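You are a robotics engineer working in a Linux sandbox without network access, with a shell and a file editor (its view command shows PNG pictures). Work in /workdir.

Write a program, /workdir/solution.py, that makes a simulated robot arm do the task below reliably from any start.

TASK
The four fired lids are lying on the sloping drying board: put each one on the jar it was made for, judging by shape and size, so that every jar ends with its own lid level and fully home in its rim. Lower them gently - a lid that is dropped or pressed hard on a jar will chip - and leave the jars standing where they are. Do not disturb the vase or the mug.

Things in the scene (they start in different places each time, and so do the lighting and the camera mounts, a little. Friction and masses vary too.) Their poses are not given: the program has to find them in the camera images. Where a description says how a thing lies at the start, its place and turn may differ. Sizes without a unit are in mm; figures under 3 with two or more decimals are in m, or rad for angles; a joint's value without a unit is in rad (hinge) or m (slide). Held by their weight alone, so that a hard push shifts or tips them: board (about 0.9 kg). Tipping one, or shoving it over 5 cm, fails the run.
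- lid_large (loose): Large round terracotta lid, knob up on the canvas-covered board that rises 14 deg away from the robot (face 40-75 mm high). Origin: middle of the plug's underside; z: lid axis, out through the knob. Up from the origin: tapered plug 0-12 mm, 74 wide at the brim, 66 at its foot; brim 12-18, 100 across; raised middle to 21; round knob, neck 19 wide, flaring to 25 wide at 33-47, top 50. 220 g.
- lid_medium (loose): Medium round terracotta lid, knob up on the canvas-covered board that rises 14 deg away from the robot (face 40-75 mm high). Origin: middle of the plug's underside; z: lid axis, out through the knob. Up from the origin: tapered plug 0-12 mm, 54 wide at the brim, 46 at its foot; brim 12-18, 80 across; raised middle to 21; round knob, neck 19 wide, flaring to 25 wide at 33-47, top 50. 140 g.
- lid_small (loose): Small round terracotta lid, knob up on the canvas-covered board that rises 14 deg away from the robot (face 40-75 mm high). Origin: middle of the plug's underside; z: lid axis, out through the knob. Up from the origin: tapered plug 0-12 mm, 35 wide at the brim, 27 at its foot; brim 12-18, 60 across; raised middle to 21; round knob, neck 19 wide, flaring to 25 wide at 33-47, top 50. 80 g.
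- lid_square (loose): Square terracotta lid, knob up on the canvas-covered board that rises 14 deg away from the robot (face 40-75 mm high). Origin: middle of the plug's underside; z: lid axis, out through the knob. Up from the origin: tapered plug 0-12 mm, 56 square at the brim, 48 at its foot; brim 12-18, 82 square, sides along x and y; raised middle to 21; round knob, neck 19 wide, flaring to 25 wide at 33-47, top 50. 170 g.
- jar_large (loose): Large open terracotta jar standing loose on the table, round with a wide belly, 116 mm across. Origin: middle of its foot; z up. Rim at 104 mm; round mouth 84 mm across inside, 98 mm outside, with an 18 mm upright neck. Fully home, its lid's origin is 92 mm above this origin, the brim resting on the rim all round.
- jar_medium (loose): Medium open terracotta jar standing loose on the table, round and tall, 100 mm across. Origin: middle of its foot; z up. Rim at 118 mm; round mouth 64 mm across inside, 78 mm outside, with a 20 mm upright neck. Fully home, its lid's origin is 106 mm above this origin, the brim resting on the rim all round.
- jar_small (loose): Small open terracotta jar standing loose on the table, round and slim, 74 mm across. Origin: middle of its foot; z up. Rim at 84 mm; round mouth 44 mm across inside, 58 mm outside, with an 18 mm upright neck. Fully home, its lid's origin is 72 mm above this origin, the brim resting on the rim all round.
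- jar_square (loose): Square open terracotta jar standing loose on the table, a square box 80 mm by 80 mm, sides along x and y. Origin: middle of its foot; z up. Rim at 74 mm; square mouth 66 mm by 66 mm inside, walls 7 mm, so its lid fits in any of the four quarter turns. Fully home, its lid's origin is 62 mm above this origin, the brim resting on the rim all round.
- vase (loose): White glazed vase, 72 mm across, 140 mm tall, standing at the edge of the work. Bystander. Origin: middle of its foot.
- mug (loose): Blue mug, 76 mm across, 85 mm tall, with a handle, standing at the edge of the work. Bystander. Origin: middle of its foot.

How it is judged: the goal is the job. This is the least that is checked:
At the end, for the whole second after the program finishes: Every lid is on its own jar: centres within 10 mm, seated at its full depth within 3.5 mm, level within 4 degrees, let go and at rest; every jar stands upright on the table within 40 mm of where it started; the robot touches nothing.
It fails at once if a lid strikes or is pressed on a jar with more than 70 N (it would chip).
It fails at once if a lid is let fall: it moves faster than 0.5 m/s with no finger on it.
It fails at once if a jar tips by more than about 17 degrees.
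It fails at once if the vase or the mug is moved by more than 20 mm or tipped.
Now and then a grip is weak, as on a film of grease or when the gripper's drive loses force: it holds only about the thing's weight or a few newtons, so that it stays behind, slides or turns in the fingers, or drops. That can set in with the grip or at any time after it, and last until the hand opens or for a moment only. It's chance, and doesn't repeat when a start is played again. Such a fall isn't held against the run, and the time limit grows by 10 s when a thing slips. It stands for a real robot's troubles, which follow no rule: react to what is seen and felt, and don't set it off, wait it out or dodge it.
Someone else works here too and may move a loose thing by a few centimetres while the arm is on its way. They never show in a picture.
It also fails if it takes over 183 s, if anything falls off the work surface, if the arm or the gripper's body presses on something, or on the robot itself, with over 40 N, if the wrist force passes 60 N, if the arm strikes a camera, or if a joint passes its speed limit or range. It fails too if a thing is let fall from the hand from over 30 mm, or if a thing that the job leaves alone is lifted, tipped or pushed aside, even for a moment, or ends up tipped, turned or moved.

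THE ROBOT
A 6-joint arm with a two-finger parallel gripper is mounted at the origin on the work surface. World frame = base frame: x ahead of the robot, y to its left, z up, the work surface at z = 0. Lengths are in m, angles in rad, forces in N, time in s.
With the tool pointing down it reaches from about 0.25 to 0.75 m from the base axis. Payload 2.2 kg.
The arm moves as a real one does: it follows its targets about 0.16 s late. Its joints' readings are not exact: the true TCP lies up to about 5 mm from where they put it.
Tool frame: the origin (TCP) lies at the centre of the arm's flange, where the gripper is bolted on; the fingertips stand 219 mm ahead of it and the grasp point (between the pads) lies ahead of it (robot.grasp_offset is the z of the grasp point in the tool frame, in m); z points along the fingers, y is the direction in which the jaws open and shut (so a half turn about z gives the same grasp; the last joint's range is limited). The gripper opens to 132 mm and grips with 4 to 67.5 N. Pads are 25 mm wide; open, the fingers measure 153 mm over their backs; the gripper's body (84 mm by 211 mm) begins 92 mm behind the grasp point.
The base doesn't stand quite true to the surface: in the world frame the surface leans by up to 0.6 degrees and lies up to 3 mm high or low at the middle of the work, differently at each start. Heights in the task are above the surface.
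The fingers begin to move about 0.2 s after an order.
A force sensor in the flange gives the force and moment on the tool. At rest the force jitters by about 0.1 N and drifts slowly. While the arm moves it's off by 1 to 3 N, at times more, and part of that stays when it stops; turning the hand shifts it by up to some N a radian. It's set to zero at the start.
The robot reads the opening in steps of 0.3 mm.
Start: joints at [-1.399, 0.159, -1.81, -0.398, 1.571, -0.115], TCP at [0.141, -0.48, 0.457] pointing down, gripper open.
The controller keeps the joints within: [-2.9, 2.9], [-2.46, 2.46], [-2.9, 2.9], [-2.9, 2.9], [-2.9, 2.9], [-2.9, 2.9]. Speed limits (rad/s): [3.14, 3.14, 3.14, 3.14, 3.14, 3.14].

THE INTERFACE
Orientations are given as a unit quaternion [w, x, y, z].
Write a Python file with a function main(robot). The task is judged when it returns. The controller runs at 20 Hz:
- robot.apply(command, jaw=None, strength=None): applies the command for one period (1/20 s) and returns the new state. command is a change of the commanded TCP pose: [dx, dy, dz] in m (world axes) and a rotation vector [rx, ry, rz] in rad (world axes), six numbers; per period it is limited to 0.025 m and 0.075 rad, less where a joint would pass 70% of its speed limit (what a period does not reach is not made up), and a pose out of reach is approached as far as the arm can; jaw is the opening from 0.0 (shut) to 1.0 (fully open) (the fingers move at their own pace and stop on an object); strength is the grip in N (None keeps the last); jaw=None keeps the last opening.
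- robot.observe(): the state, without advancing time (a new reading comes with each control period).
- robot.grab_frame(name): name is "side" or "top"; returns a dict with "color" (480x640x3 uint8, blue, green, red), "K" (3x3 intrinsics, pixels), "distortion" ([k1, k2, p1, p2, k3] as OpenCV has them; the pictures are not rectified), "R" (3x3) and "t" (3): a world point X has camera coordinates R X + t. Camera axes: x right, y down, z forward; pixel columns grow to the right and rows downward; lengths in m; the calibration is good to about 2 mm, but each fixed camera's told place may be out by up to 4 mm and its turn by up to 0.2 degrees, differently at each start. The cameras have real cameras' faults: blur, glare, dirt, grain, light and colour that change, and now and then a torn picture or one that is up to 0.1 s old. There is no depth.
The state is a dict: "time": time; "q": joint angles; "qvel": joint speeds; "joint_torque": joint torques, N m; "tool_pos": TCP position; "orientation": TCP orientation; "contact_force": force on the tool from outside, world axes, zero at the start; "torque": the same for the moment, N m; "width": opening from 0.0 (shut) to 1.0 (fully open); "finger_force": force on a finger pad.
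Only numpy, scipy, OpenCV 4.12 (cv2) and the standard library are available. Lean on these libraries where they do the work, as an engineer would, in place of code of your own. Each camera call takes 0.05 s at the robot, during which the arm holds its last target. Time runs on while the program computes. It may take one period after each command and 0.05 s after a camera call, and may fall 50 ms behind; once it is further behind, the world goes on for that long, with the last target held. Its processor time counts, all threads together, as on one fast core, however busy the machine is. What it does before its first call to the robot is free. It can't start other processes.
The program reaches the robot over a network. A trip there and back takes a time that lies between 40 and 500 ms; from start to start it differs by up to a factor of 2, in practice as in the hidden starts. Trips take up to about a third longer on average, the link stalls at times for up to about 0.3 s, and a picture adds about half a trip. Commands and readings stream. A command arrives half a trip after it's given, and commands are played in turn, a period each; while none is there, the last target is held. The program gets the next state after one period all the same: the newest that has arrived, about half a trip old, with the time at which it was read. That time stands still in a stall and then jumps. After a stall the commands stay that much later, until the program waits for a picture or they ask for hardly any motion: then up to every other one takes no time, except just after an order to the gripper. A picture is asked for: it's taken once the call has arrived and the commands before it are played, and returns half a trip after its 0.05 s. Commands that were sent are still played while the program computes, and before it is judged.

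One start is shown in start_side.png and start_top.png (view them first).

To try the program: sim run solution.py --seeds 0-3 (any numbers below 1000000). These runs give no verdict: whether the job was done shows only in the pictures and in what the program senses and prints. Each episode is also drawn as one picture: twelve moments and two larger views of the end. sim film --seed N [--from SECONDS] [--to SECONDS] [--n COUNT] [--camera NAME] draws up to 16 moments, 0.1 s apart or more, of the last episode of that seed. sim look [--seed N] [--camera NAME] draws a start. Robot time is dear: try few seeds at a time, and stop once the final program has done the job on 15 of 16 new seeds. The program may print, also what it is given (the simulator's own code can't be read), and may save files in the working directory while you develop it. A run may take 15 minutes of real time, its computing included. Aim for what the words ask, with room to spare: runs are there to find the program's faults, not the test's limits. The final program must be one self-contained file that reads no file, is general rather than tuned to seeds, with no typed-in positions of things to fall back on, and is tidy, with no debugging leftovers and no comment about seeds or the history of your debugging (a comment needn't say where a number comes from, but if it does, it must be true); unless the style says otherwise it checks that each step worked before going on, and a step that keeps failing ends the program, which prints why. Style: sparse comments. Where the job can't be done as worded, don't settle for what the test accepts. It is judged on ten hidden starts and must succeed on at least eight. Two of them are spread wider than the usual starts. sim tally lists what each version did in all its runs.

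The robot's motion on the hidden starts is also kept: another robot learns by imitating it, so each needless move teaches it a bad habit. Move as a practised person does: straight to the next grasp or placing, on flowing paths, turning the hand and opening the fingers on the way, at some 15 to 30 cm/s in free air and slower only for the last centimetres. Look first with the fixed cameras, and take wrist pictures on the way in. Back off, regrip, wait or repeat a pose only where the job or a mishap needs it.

View /workdir/start_side.png

View /workdir/start_top.png

```bash
cd /workdir; ls -la; sim --help; sim run --help; sim look --help; sim film --help; nproc; python3 -V; python3 -c "import numpy,scipy,cv2;print(numpy.__version__,scipy.__version__,cv2.__version__)"
```

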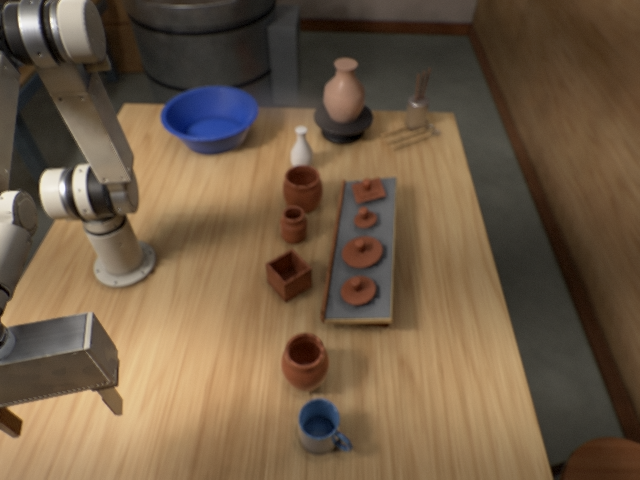

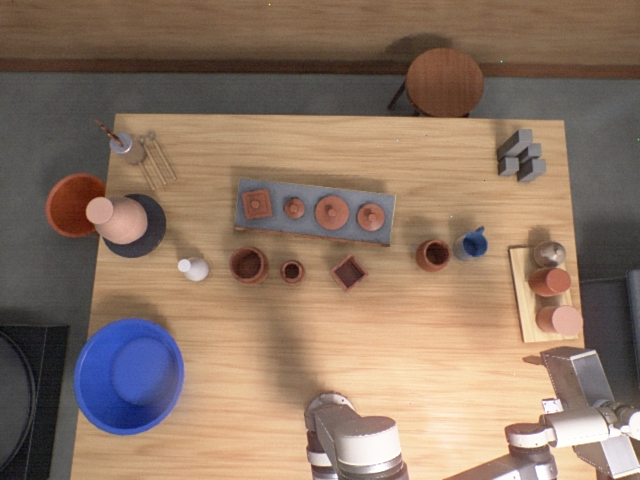

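```text
total 788
drwxr-xr-x  3 agent agent   4096 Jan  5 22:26 .
drwxr-xr-x 23 root  root    4096 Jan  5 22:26 ..
drwxr-xr-x  2 agent agent   4096 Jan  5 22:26 pics
-rw-r--r--  1 agent agent 375806 Jan  1  1970 start_side.png
-rw-r--r--  1 agent agent 417448 Jan  1  1970 start_top.png
usage: sim [-h] {run,look,film,tally} ...

positional arguments:
  {run,look,film,tally}

options:
  -h, --help            show this help message and exit
usage: sim run [-h] [--seeds SEEDS] [--film] program

positional arguments:
  program

options:
  -h, --help     show this help message and exit
  --seeds SEEDS
  --film
usage: sim look [-h] [--seed SEED] [--camera CAMERA]

options:
  -h, --help       show this help message and exit
  --seed SEED
  --camera CAMERA
usage: sim film [-h] [--seed SEED] [--from START] [--to STOP] [--n N]
                [--camera CAMERA]

options:
  -h, --help       show this help message and exit
  --seed SEED
  --from START
  --to STOP
  --n N
  --camera CAMERA
4
Python 3.13.15
2.3.5 1.16.1 4.12.0
```

```bash
cd /workdir; mkdir -p data; cat > cap.py <<'E'
import numpy as np, pickle, time, os
def main(robot):
    out={'s0':robot.observe(),'f':[]}
    print(out['s0'], robot.grasp_offset, [a for a in dir(robot) if not a.startswith('_')])
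    for i in range(3):
        for n in ('top','side'):
            f=robot.grab_frame(n); out['f'].append((n,f)); print(n,robot.observe()['time'])
    for n,f in out['f'][:2]:
        print(n,{k:v for k,v in f.items() if k!='color'}, -f['R'].T@f['t'])
    k=len(os.listdir('/workdir/data'))
    pickle.dump(out,open('/workdir/data/c%02d.pkl'%k,'wb'))
E
time sim run cap.py --seeds 0-1; for s in 2 3; do sim look --seed $s; done; ls pics data; sim tally
```

```text
seed 0: ran (3.83 s)
  peaks (forces smoothed over 0.04 s; joint_speed as a share of its limit): {'wrist_N': 0.18, 'joint_speed': 0.0}
  printed:
    {'time': 0.0, 'q': array([-1.39859889,  0.15945721, -1.81059929, -0.39712805,  1.57080155,
           -0.1146036 ]), 'qvel': array([ 0.00049105, -0.00030303, -0.00073597, -0.00058563, -0.00052241,
            0.0001537 ]), 'joint_torque': array([-3.14273919e-02, -1.55950713e+01,  1.64272273e+01, -2.98668464e+00,
           -4.15246828e-03,  1.86649789e-03]), 'tool_pos': array([ 0.14142394, -0.47956374,  0.45621845]), 'orientation': array([-7.33702433e-04,  8.00900715e-01, -5.98796216e-01, -7.73420789e-04]), 'contact_force': array([0., 0., 0.]), 'torque': array([-3.57479820e-05, -5.02985528e-04,  3.04261177e-04]), 'finger_force': 0.0, 'width': 0.9993729223330309} 0.2071 ['IKError', 'apply', 'grab_frame', 'grasp_offset', 'observe']
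    top 0.2667
    side 0.7167
    top 1.1333
    side 1.5333
    top 1.9917
    side 2.3833
    top {'K': array([[392.58,   0.  , 317.79],
           [  0.  , 392.03, 239.69],
           [  0.  ,   0.  ,   1.  ]]), 'distortion': array([-0.05533,  0.06123, -0.00026,  0.00124, -0.02078]), 'R': array([[-0.00588154, -0.99997615, -0.00361951],
           [-0.98482354,  0.0064202 , -0.17343985],
           [ 0.17345895,  0.00254448, -0.98483781]]), 't': array([0.02597601, 0.52365895, 1.11725315])} [0.32206688 0.01977056 1.1912305 ]
    side {'K': array([[461.06      ,   0.        , 322.1       ],
           [  0.        , 460.91333333, 239.18666667],
           [  0.        ,   0.        ,   1.        ]]), 'distortion': array([ 7.630e-03, -4.988e-02, -9.000e-05, -4.700e-04,  3.309e-02]), 'R': array([[ 0.99951521,  0.03043539,  0.00655993],
           [ 0.02699382, -0.74214965, -0.66969039],
           [-0.01551384,  0.66954281, -0.74261144]]), 't': array([-0.52359602,  0.04903292,  1.17782097])} [ 0.54029112 -0.73627594  0.91093495]
seed 1: ran (4.45 s)
  peaks (forces smoothed over 0.04 s; joint_speed as a share of its limit): {'wrist_N': 0.02, 'joint_speed': 0.0}
  printed:
    {'time': 0.0, 'q': array([-1.39860994,  0.15946235, -1.81064514, -0.39713678,  1.57079513,
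           -0.1145991 ]), 'qvel': array([-5.55884002e-05,  2.41264618e-04, -2.67535360e-04,  2.90772131e-04,
            1.58188783e-03,  7.95984816e-04]), 'joint_torque': array([ 1.35240839e-01, -1.56847220e+01,  1.17511666e+01, -2.97678350e+00,
            1.44594929e-02,  4.66944401e-03]), 'tool_pos': array([ 0.14141739, -0.47955968,  0.45619729]), 'orientation': array([-7.45874540e-04,  8.00896047e-01, -5.98802422e-01, -7.90985891e-04]), 'contact_force': array([0., 0., 0.]), 'torque': array([0.00582989, 0.00388637, 0.00219677]), 'finger_force': 0.0, 'width': 0.9993729223330309} 0.2071 ['IKError', 'apply', 'grab_frame', 'grasp_offset', 'observe']
    top 0.35
    side 0.925
    top 1.3833
    side 1.9333
    top 2.425
    side 2.9417
    top {'K': array([[392.58,   0.  , 317.79],
           [  0.  , 392.03, 239.69],
           [  0.  ,   0.  ,   1.  ]]), 'distortion': array([-0.05533,  0.06123, -0.00026,  0.00124, -0.02078]), 'R': array([[-0.01995191, -0.99979815, -0.00236172],
           [-0.98460603,  0.0200589 , -0.17363352],
           [ 0.17364584, -0.00113896, -0.98480751]]), 't': array([0.04606205, 0.52182958, 1.13936823])} [0.31686902 0.03688313 1.21277427]
    side {'K': array([[461.06      ,   0.        , 322.1       ],
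           [  0.        , 460.91333333, 239.18666667],
           [  0.        ,   0.        ,   1.        ]]), 'distortion': array([ 7.630e-03, -4.988e-02, -9.000e-05, -4.700e-04,  3.309e-02]), 'R': array([[ 0.99962792,  0.00486357, -0.02683968],
           [-0.01398071, -0.75354197, -0.65725113],
           [-0.02342141,  0.65738182, -0.75319359]]), 't': array([-0.51876056,  0.07711161,  1.18162496])} [ 0.54732094 -0.7161489   0.92675068]
2 run
picture: /workdir/pics/look_1.png
picture: /workdir/pics/look_2.png
data:
c00.pkl
c01.pkl

pics:
look_1.png
look_2.png
version 1, cap.py: 2 runs, on seeds 0-1; peak wrist force 0 N, highest fall 0 mm, largest shift of a thing to be left alone 0 mm
The program as it stands hasn't run.

real	0m4.744s
user	0m0.029s
sys	0m0.000s
```

View /workdir/pics/look_1.png

View /workdir/pics/look_2.png

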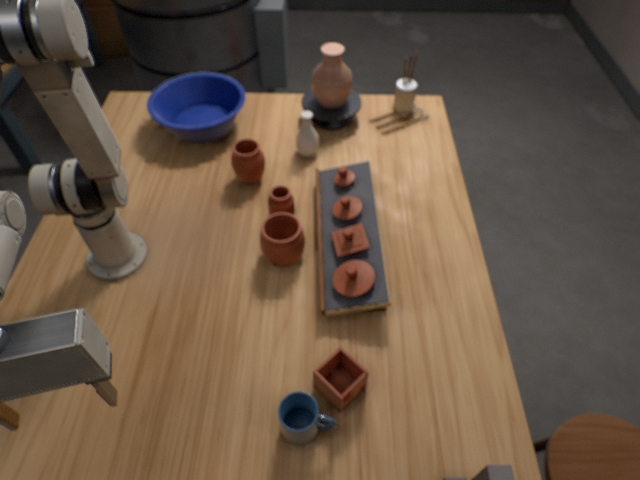

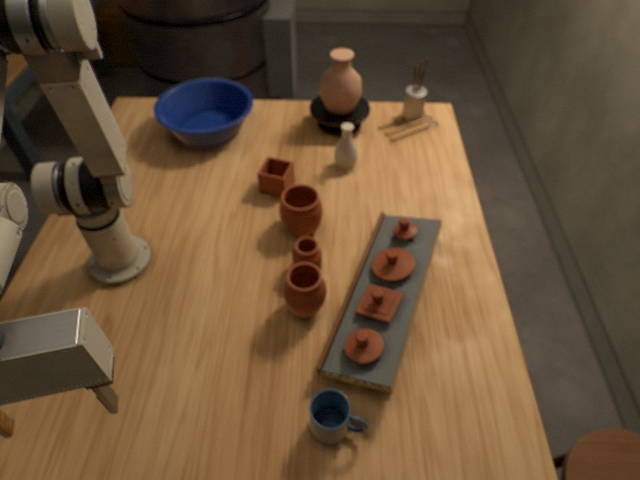

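```bash
cd /workdir; cat > cap.py <<'E'
import pickle, os
def main(robot):
    out={'s0':robot.observe(),'f':[]}
    for i in range(2):
        for n in ('top','side'):
            f=robot.grab_frame(n); out['f'].append((n,f))
    k=len(os.listdir('/workdir/data'))
    pickle.dump(out,open('/workdir/data/c%02d.pkl'%k,'wb'))
E
sim run cap.py --seeds 2-11 | grep seed; ls data
cat > z.py <<'E'
import pickle,cv2,numpy as np,glob
fs=sorted(glob.glob('data/c*.pkl'))
D=[pickle.load(open(f,'rb')) for f in fs]
t=[d['f'][0][1]['color'][110:370,80:580] for d in D]
cv2.imwrite('pics/tops.png',np.vstack([np.hstack(t[i:i+3]) for i in range(0,12,3)]))
d=D[0]
a=cv2.resize(d['f'][0][1]['color'][160:320,190:490],None,fx=5,fy=5,interpolation=cv2.INTER_CUBIC)
cv2.imwrite('pics/zt.png',a)
a=cv2.resize(d['f'][1][1]['color'][130:420,220:460],None,fx=4,fy=4,interpolation=cv2.INTER_CUBIC)
cv2.imwrite('pics/zs.png',a)
E
python3 z.py
```

View /workdir/pics/tops.png

View /workdir/pics/zt.png

View /workdir/pics/zs.png

```text
seed 2: ran (2.63 s)
seed 3: ran (2.75 s)
seed 4: ran (3.39 s)
seed 5: ran (3.16 s)
seed 6: ran (2.79 s)
seed 7: ran (2.93 s)
seed 8: ran (3.16 s)
seed 9: ran (2.51 s)
seed 10: ran (2.79 s)
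seed 11: ran (2.92 s)
c00.pkl
c01.pkl
c02.pkl
c03.pkl
c04.pkl
c05.pkl
c06.pkl
c07.pkl
c08.pkl
c09.pkl
c10.pkl
c11.pkl
```

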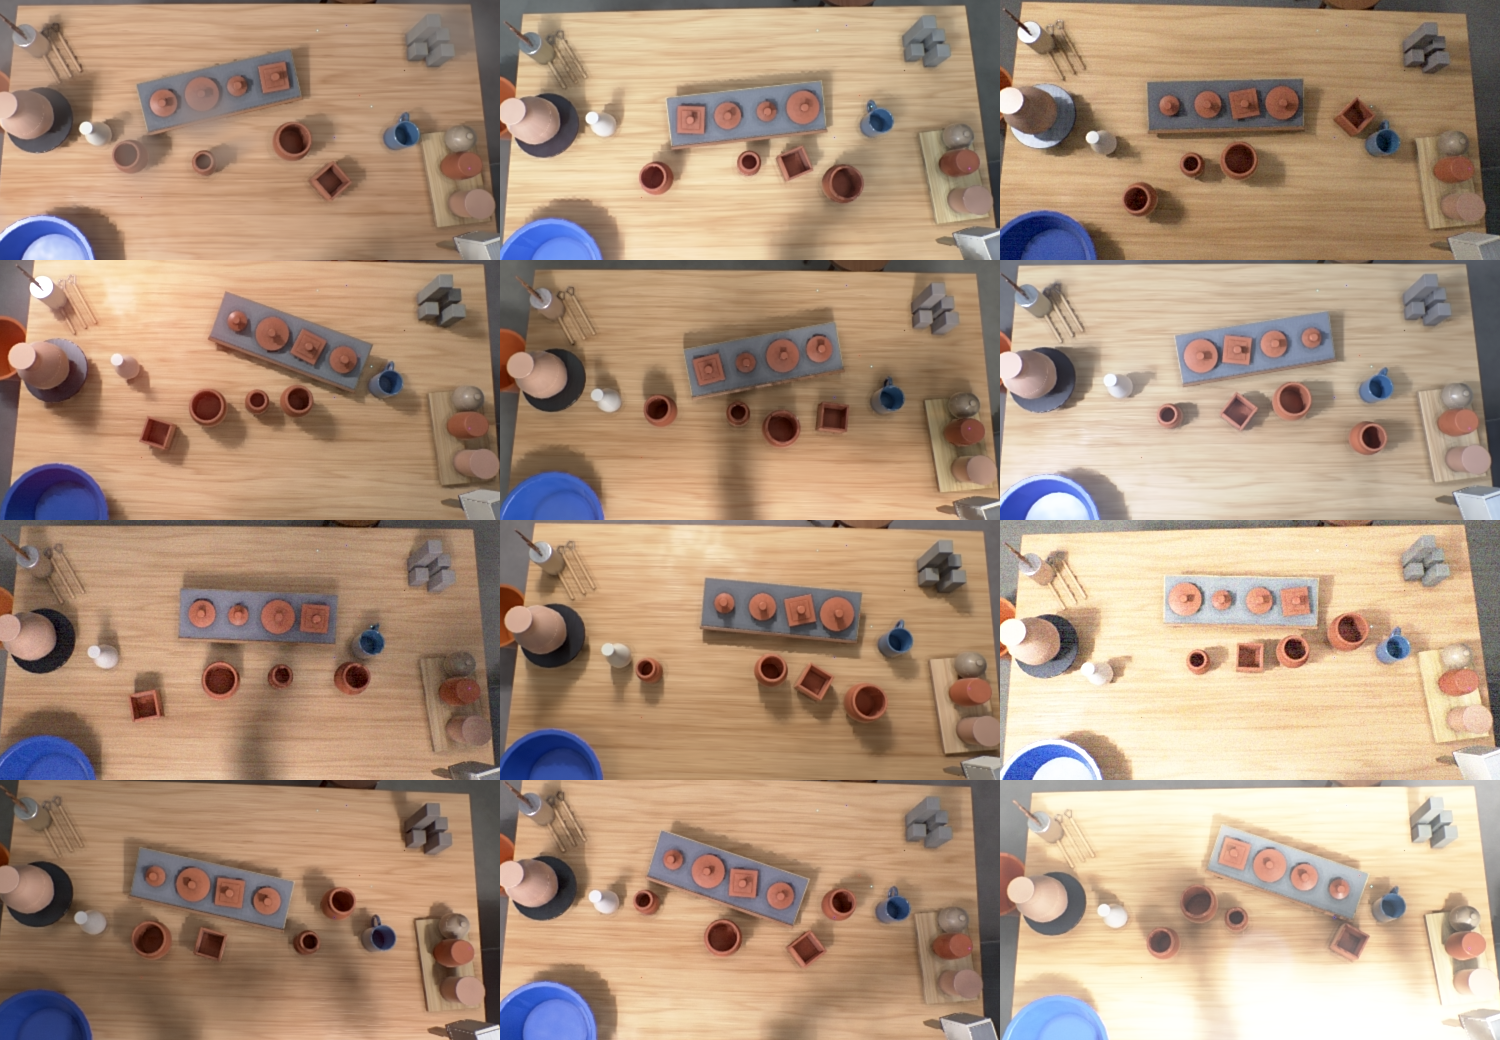

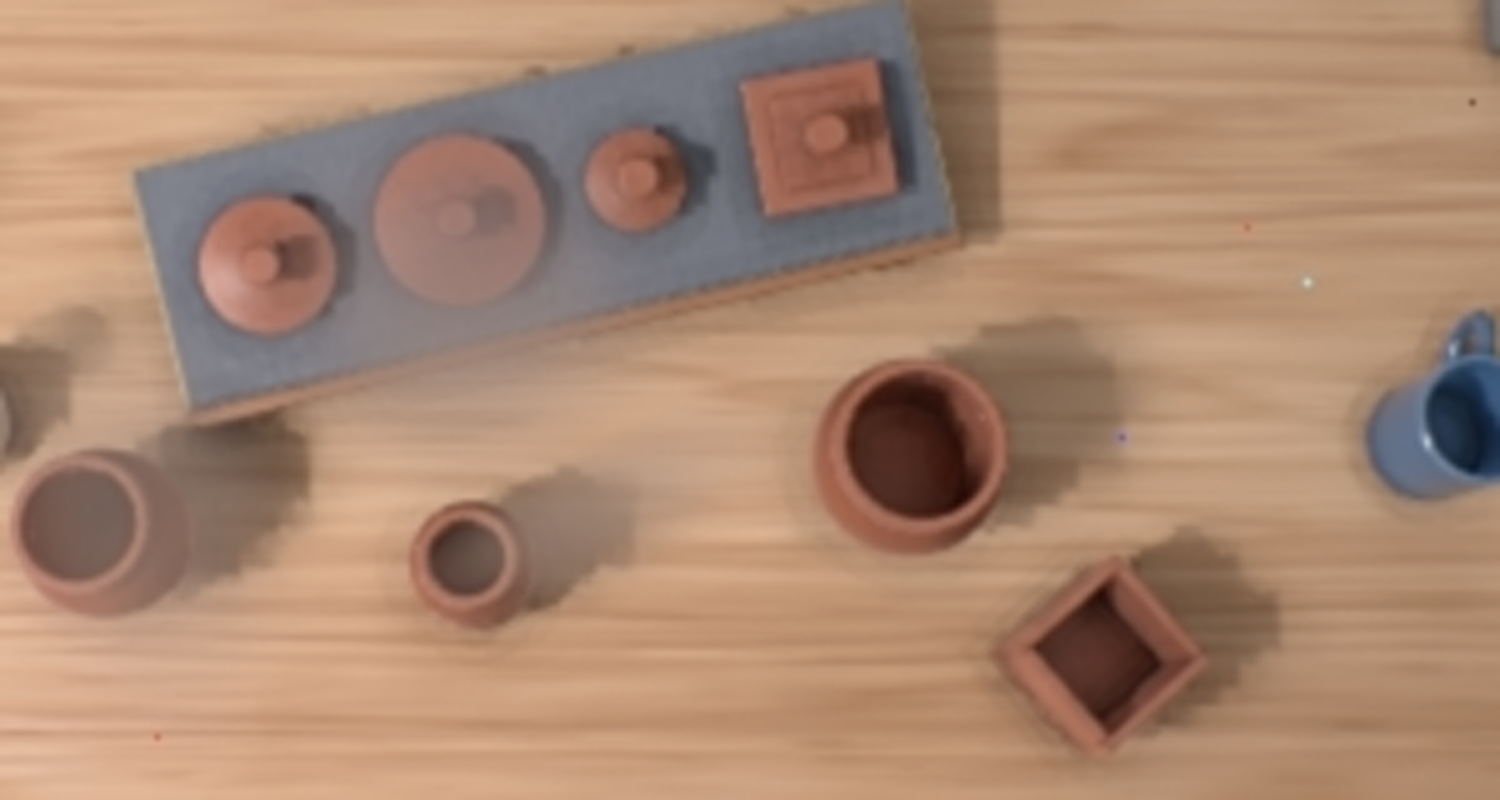

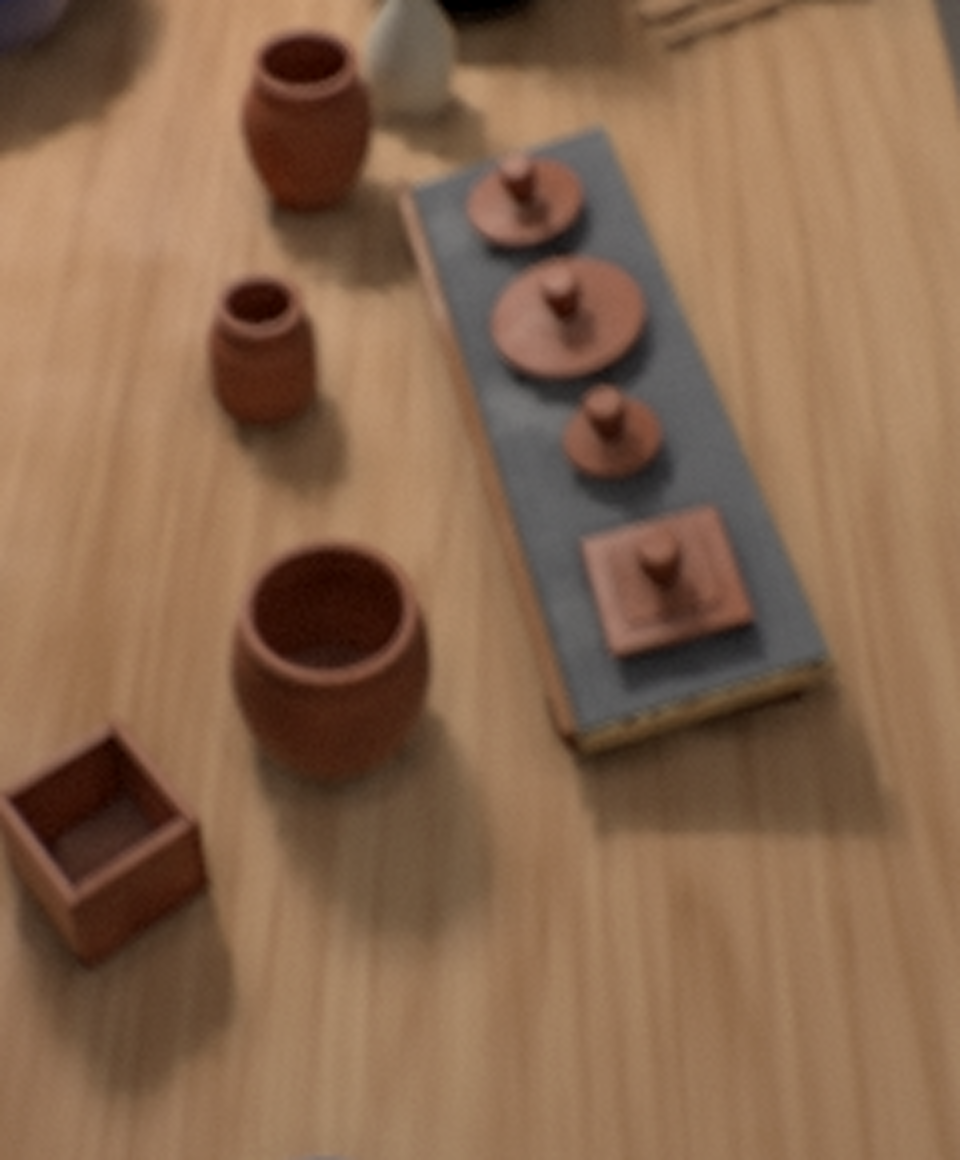

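```bash
cd /workdir; cat > z2.py <<'E'
import pickle,cv2,numpy as np,glob
D=[pickle.load(open(f,'rb')) for f in sorted(glob.glob('data/c*.pkl'))]
def ch(im):
    im=cv2.GaussianBlur(im.astype(np.float32),(0,0),.8)
    px=im.reshape(-1,3); px=px[px.max(1)<245]
    w=np.median(px,0); n=np.cross(w,[1.04,1,.97]); n/=n[2]
    print(w,n)
    c=im@n
    return np.clip(64+c*3,0,255).astype(np.uint8),np.clip(64+c/(im[...,2]+20)*450,0,255).astype(np.uint8)
t=[ch(d['f'][0][1]['color'][130:350,130:530]) for d in D]
cv2.imwrite('pics/a.png',np.vstack([np.hstack([x for p in t[i:i+2] for x in p]) for i in range(0,12,2)]))
t=[d['f'][1][1]['color'][110:440,200:470] for d in D]
t=[np.hstack([x,cv2.cvtColor(ch(x)[1],cv2.COLOR_GRAY2BGR)]) for x in t]
cv2.imwrite('pics/b.png',np.vstack([np.hstack(t[i:i+3]) for i in range(0,12,3)]))
E
python3 z2.py
```

View /workdir/pics/a.png

View /workdir/pics/b.png

```text
[118.72426 145.5528  182.18048] [ 1.25554226 -2.27576395  1.        ]
[145.05563 175.58195 205.32863] [ 0.93247685 -1.93977592  1.        ]
[ 99.45498 133.00049 165.03905] [ 0.92700588 -1.93408611  1.        ]
[117.514885 148.11835  184.40515 ] [ 1.11503876 -2.12964031  1.        ]
[102.09932 132.7278  167.29077] [ 1.07254844 -2.08545037  1.        ]
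[157.11876 176.39319 197.48659] [ 1.0020903  -2.01217391  1.        ]
[113.12828 138.72098 176.74112] [ 1.35451798 -2.3786987   1.        ]
[106.930115 142.12082  181.96915 ] [ 1.07917731 -2.0923444   1.        ]
[153.22943 182.6864  215.34929] [ 1.03751054 -2.04901096  1.        ]
[ 94.87772 115.59186 149.62262] [ 1.4799432  -2.50914093  1.        ]
[123.65735 152.06604 193.88483] [ 1.3447079  -2.36849621  1.        ]
[151.68056 180.08177 214.3013 ] [ 1.11283679 -2.12735026  1.        ]
[ 87.625725 116.021996 151.48352 ] [ 1.17873921 -2.19588878  1.        ]
[110.02383 145.40103 180.44911] [ 0.95671293 -1.96498145  1.        ]
[ 87.47568 117.25664 148.78183] [ 1.01658385 -2.02724721  1.        ]
[ 71.829575 110.53212  149.43248 ] [ 0.97895581 -1.98811404  1.        ]
[ 57.07779  91.312   131.08731] [ 1.12215339 -2.13703952  1.        ]
[133.5151  171.50287 211.67819] [ 1.01053634 -2.02095779  1.        ]
[ 84.95796 110.60443 143.73328] [ 1.21204505 -2.23052685  1.        ]
[100.81503 143.0274  178.59697] [ 0.83157736 -1.83484046  1.        ]
[ 90.49451 116.02467 149.68636] [ 1.23105742 -2.25029971  1.        ]
[ 92.17851 118.18405 151.57126] [ 1.20173259 -2.21980189  1.        ]
[ 80.87379 107.42479 136.3002 ] [ 1.04052651 -2.05214757  1.        ]
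[ 94.26964 126.8296  165.14938] [ 1.1193504  -2.13412442  1.        ]
```

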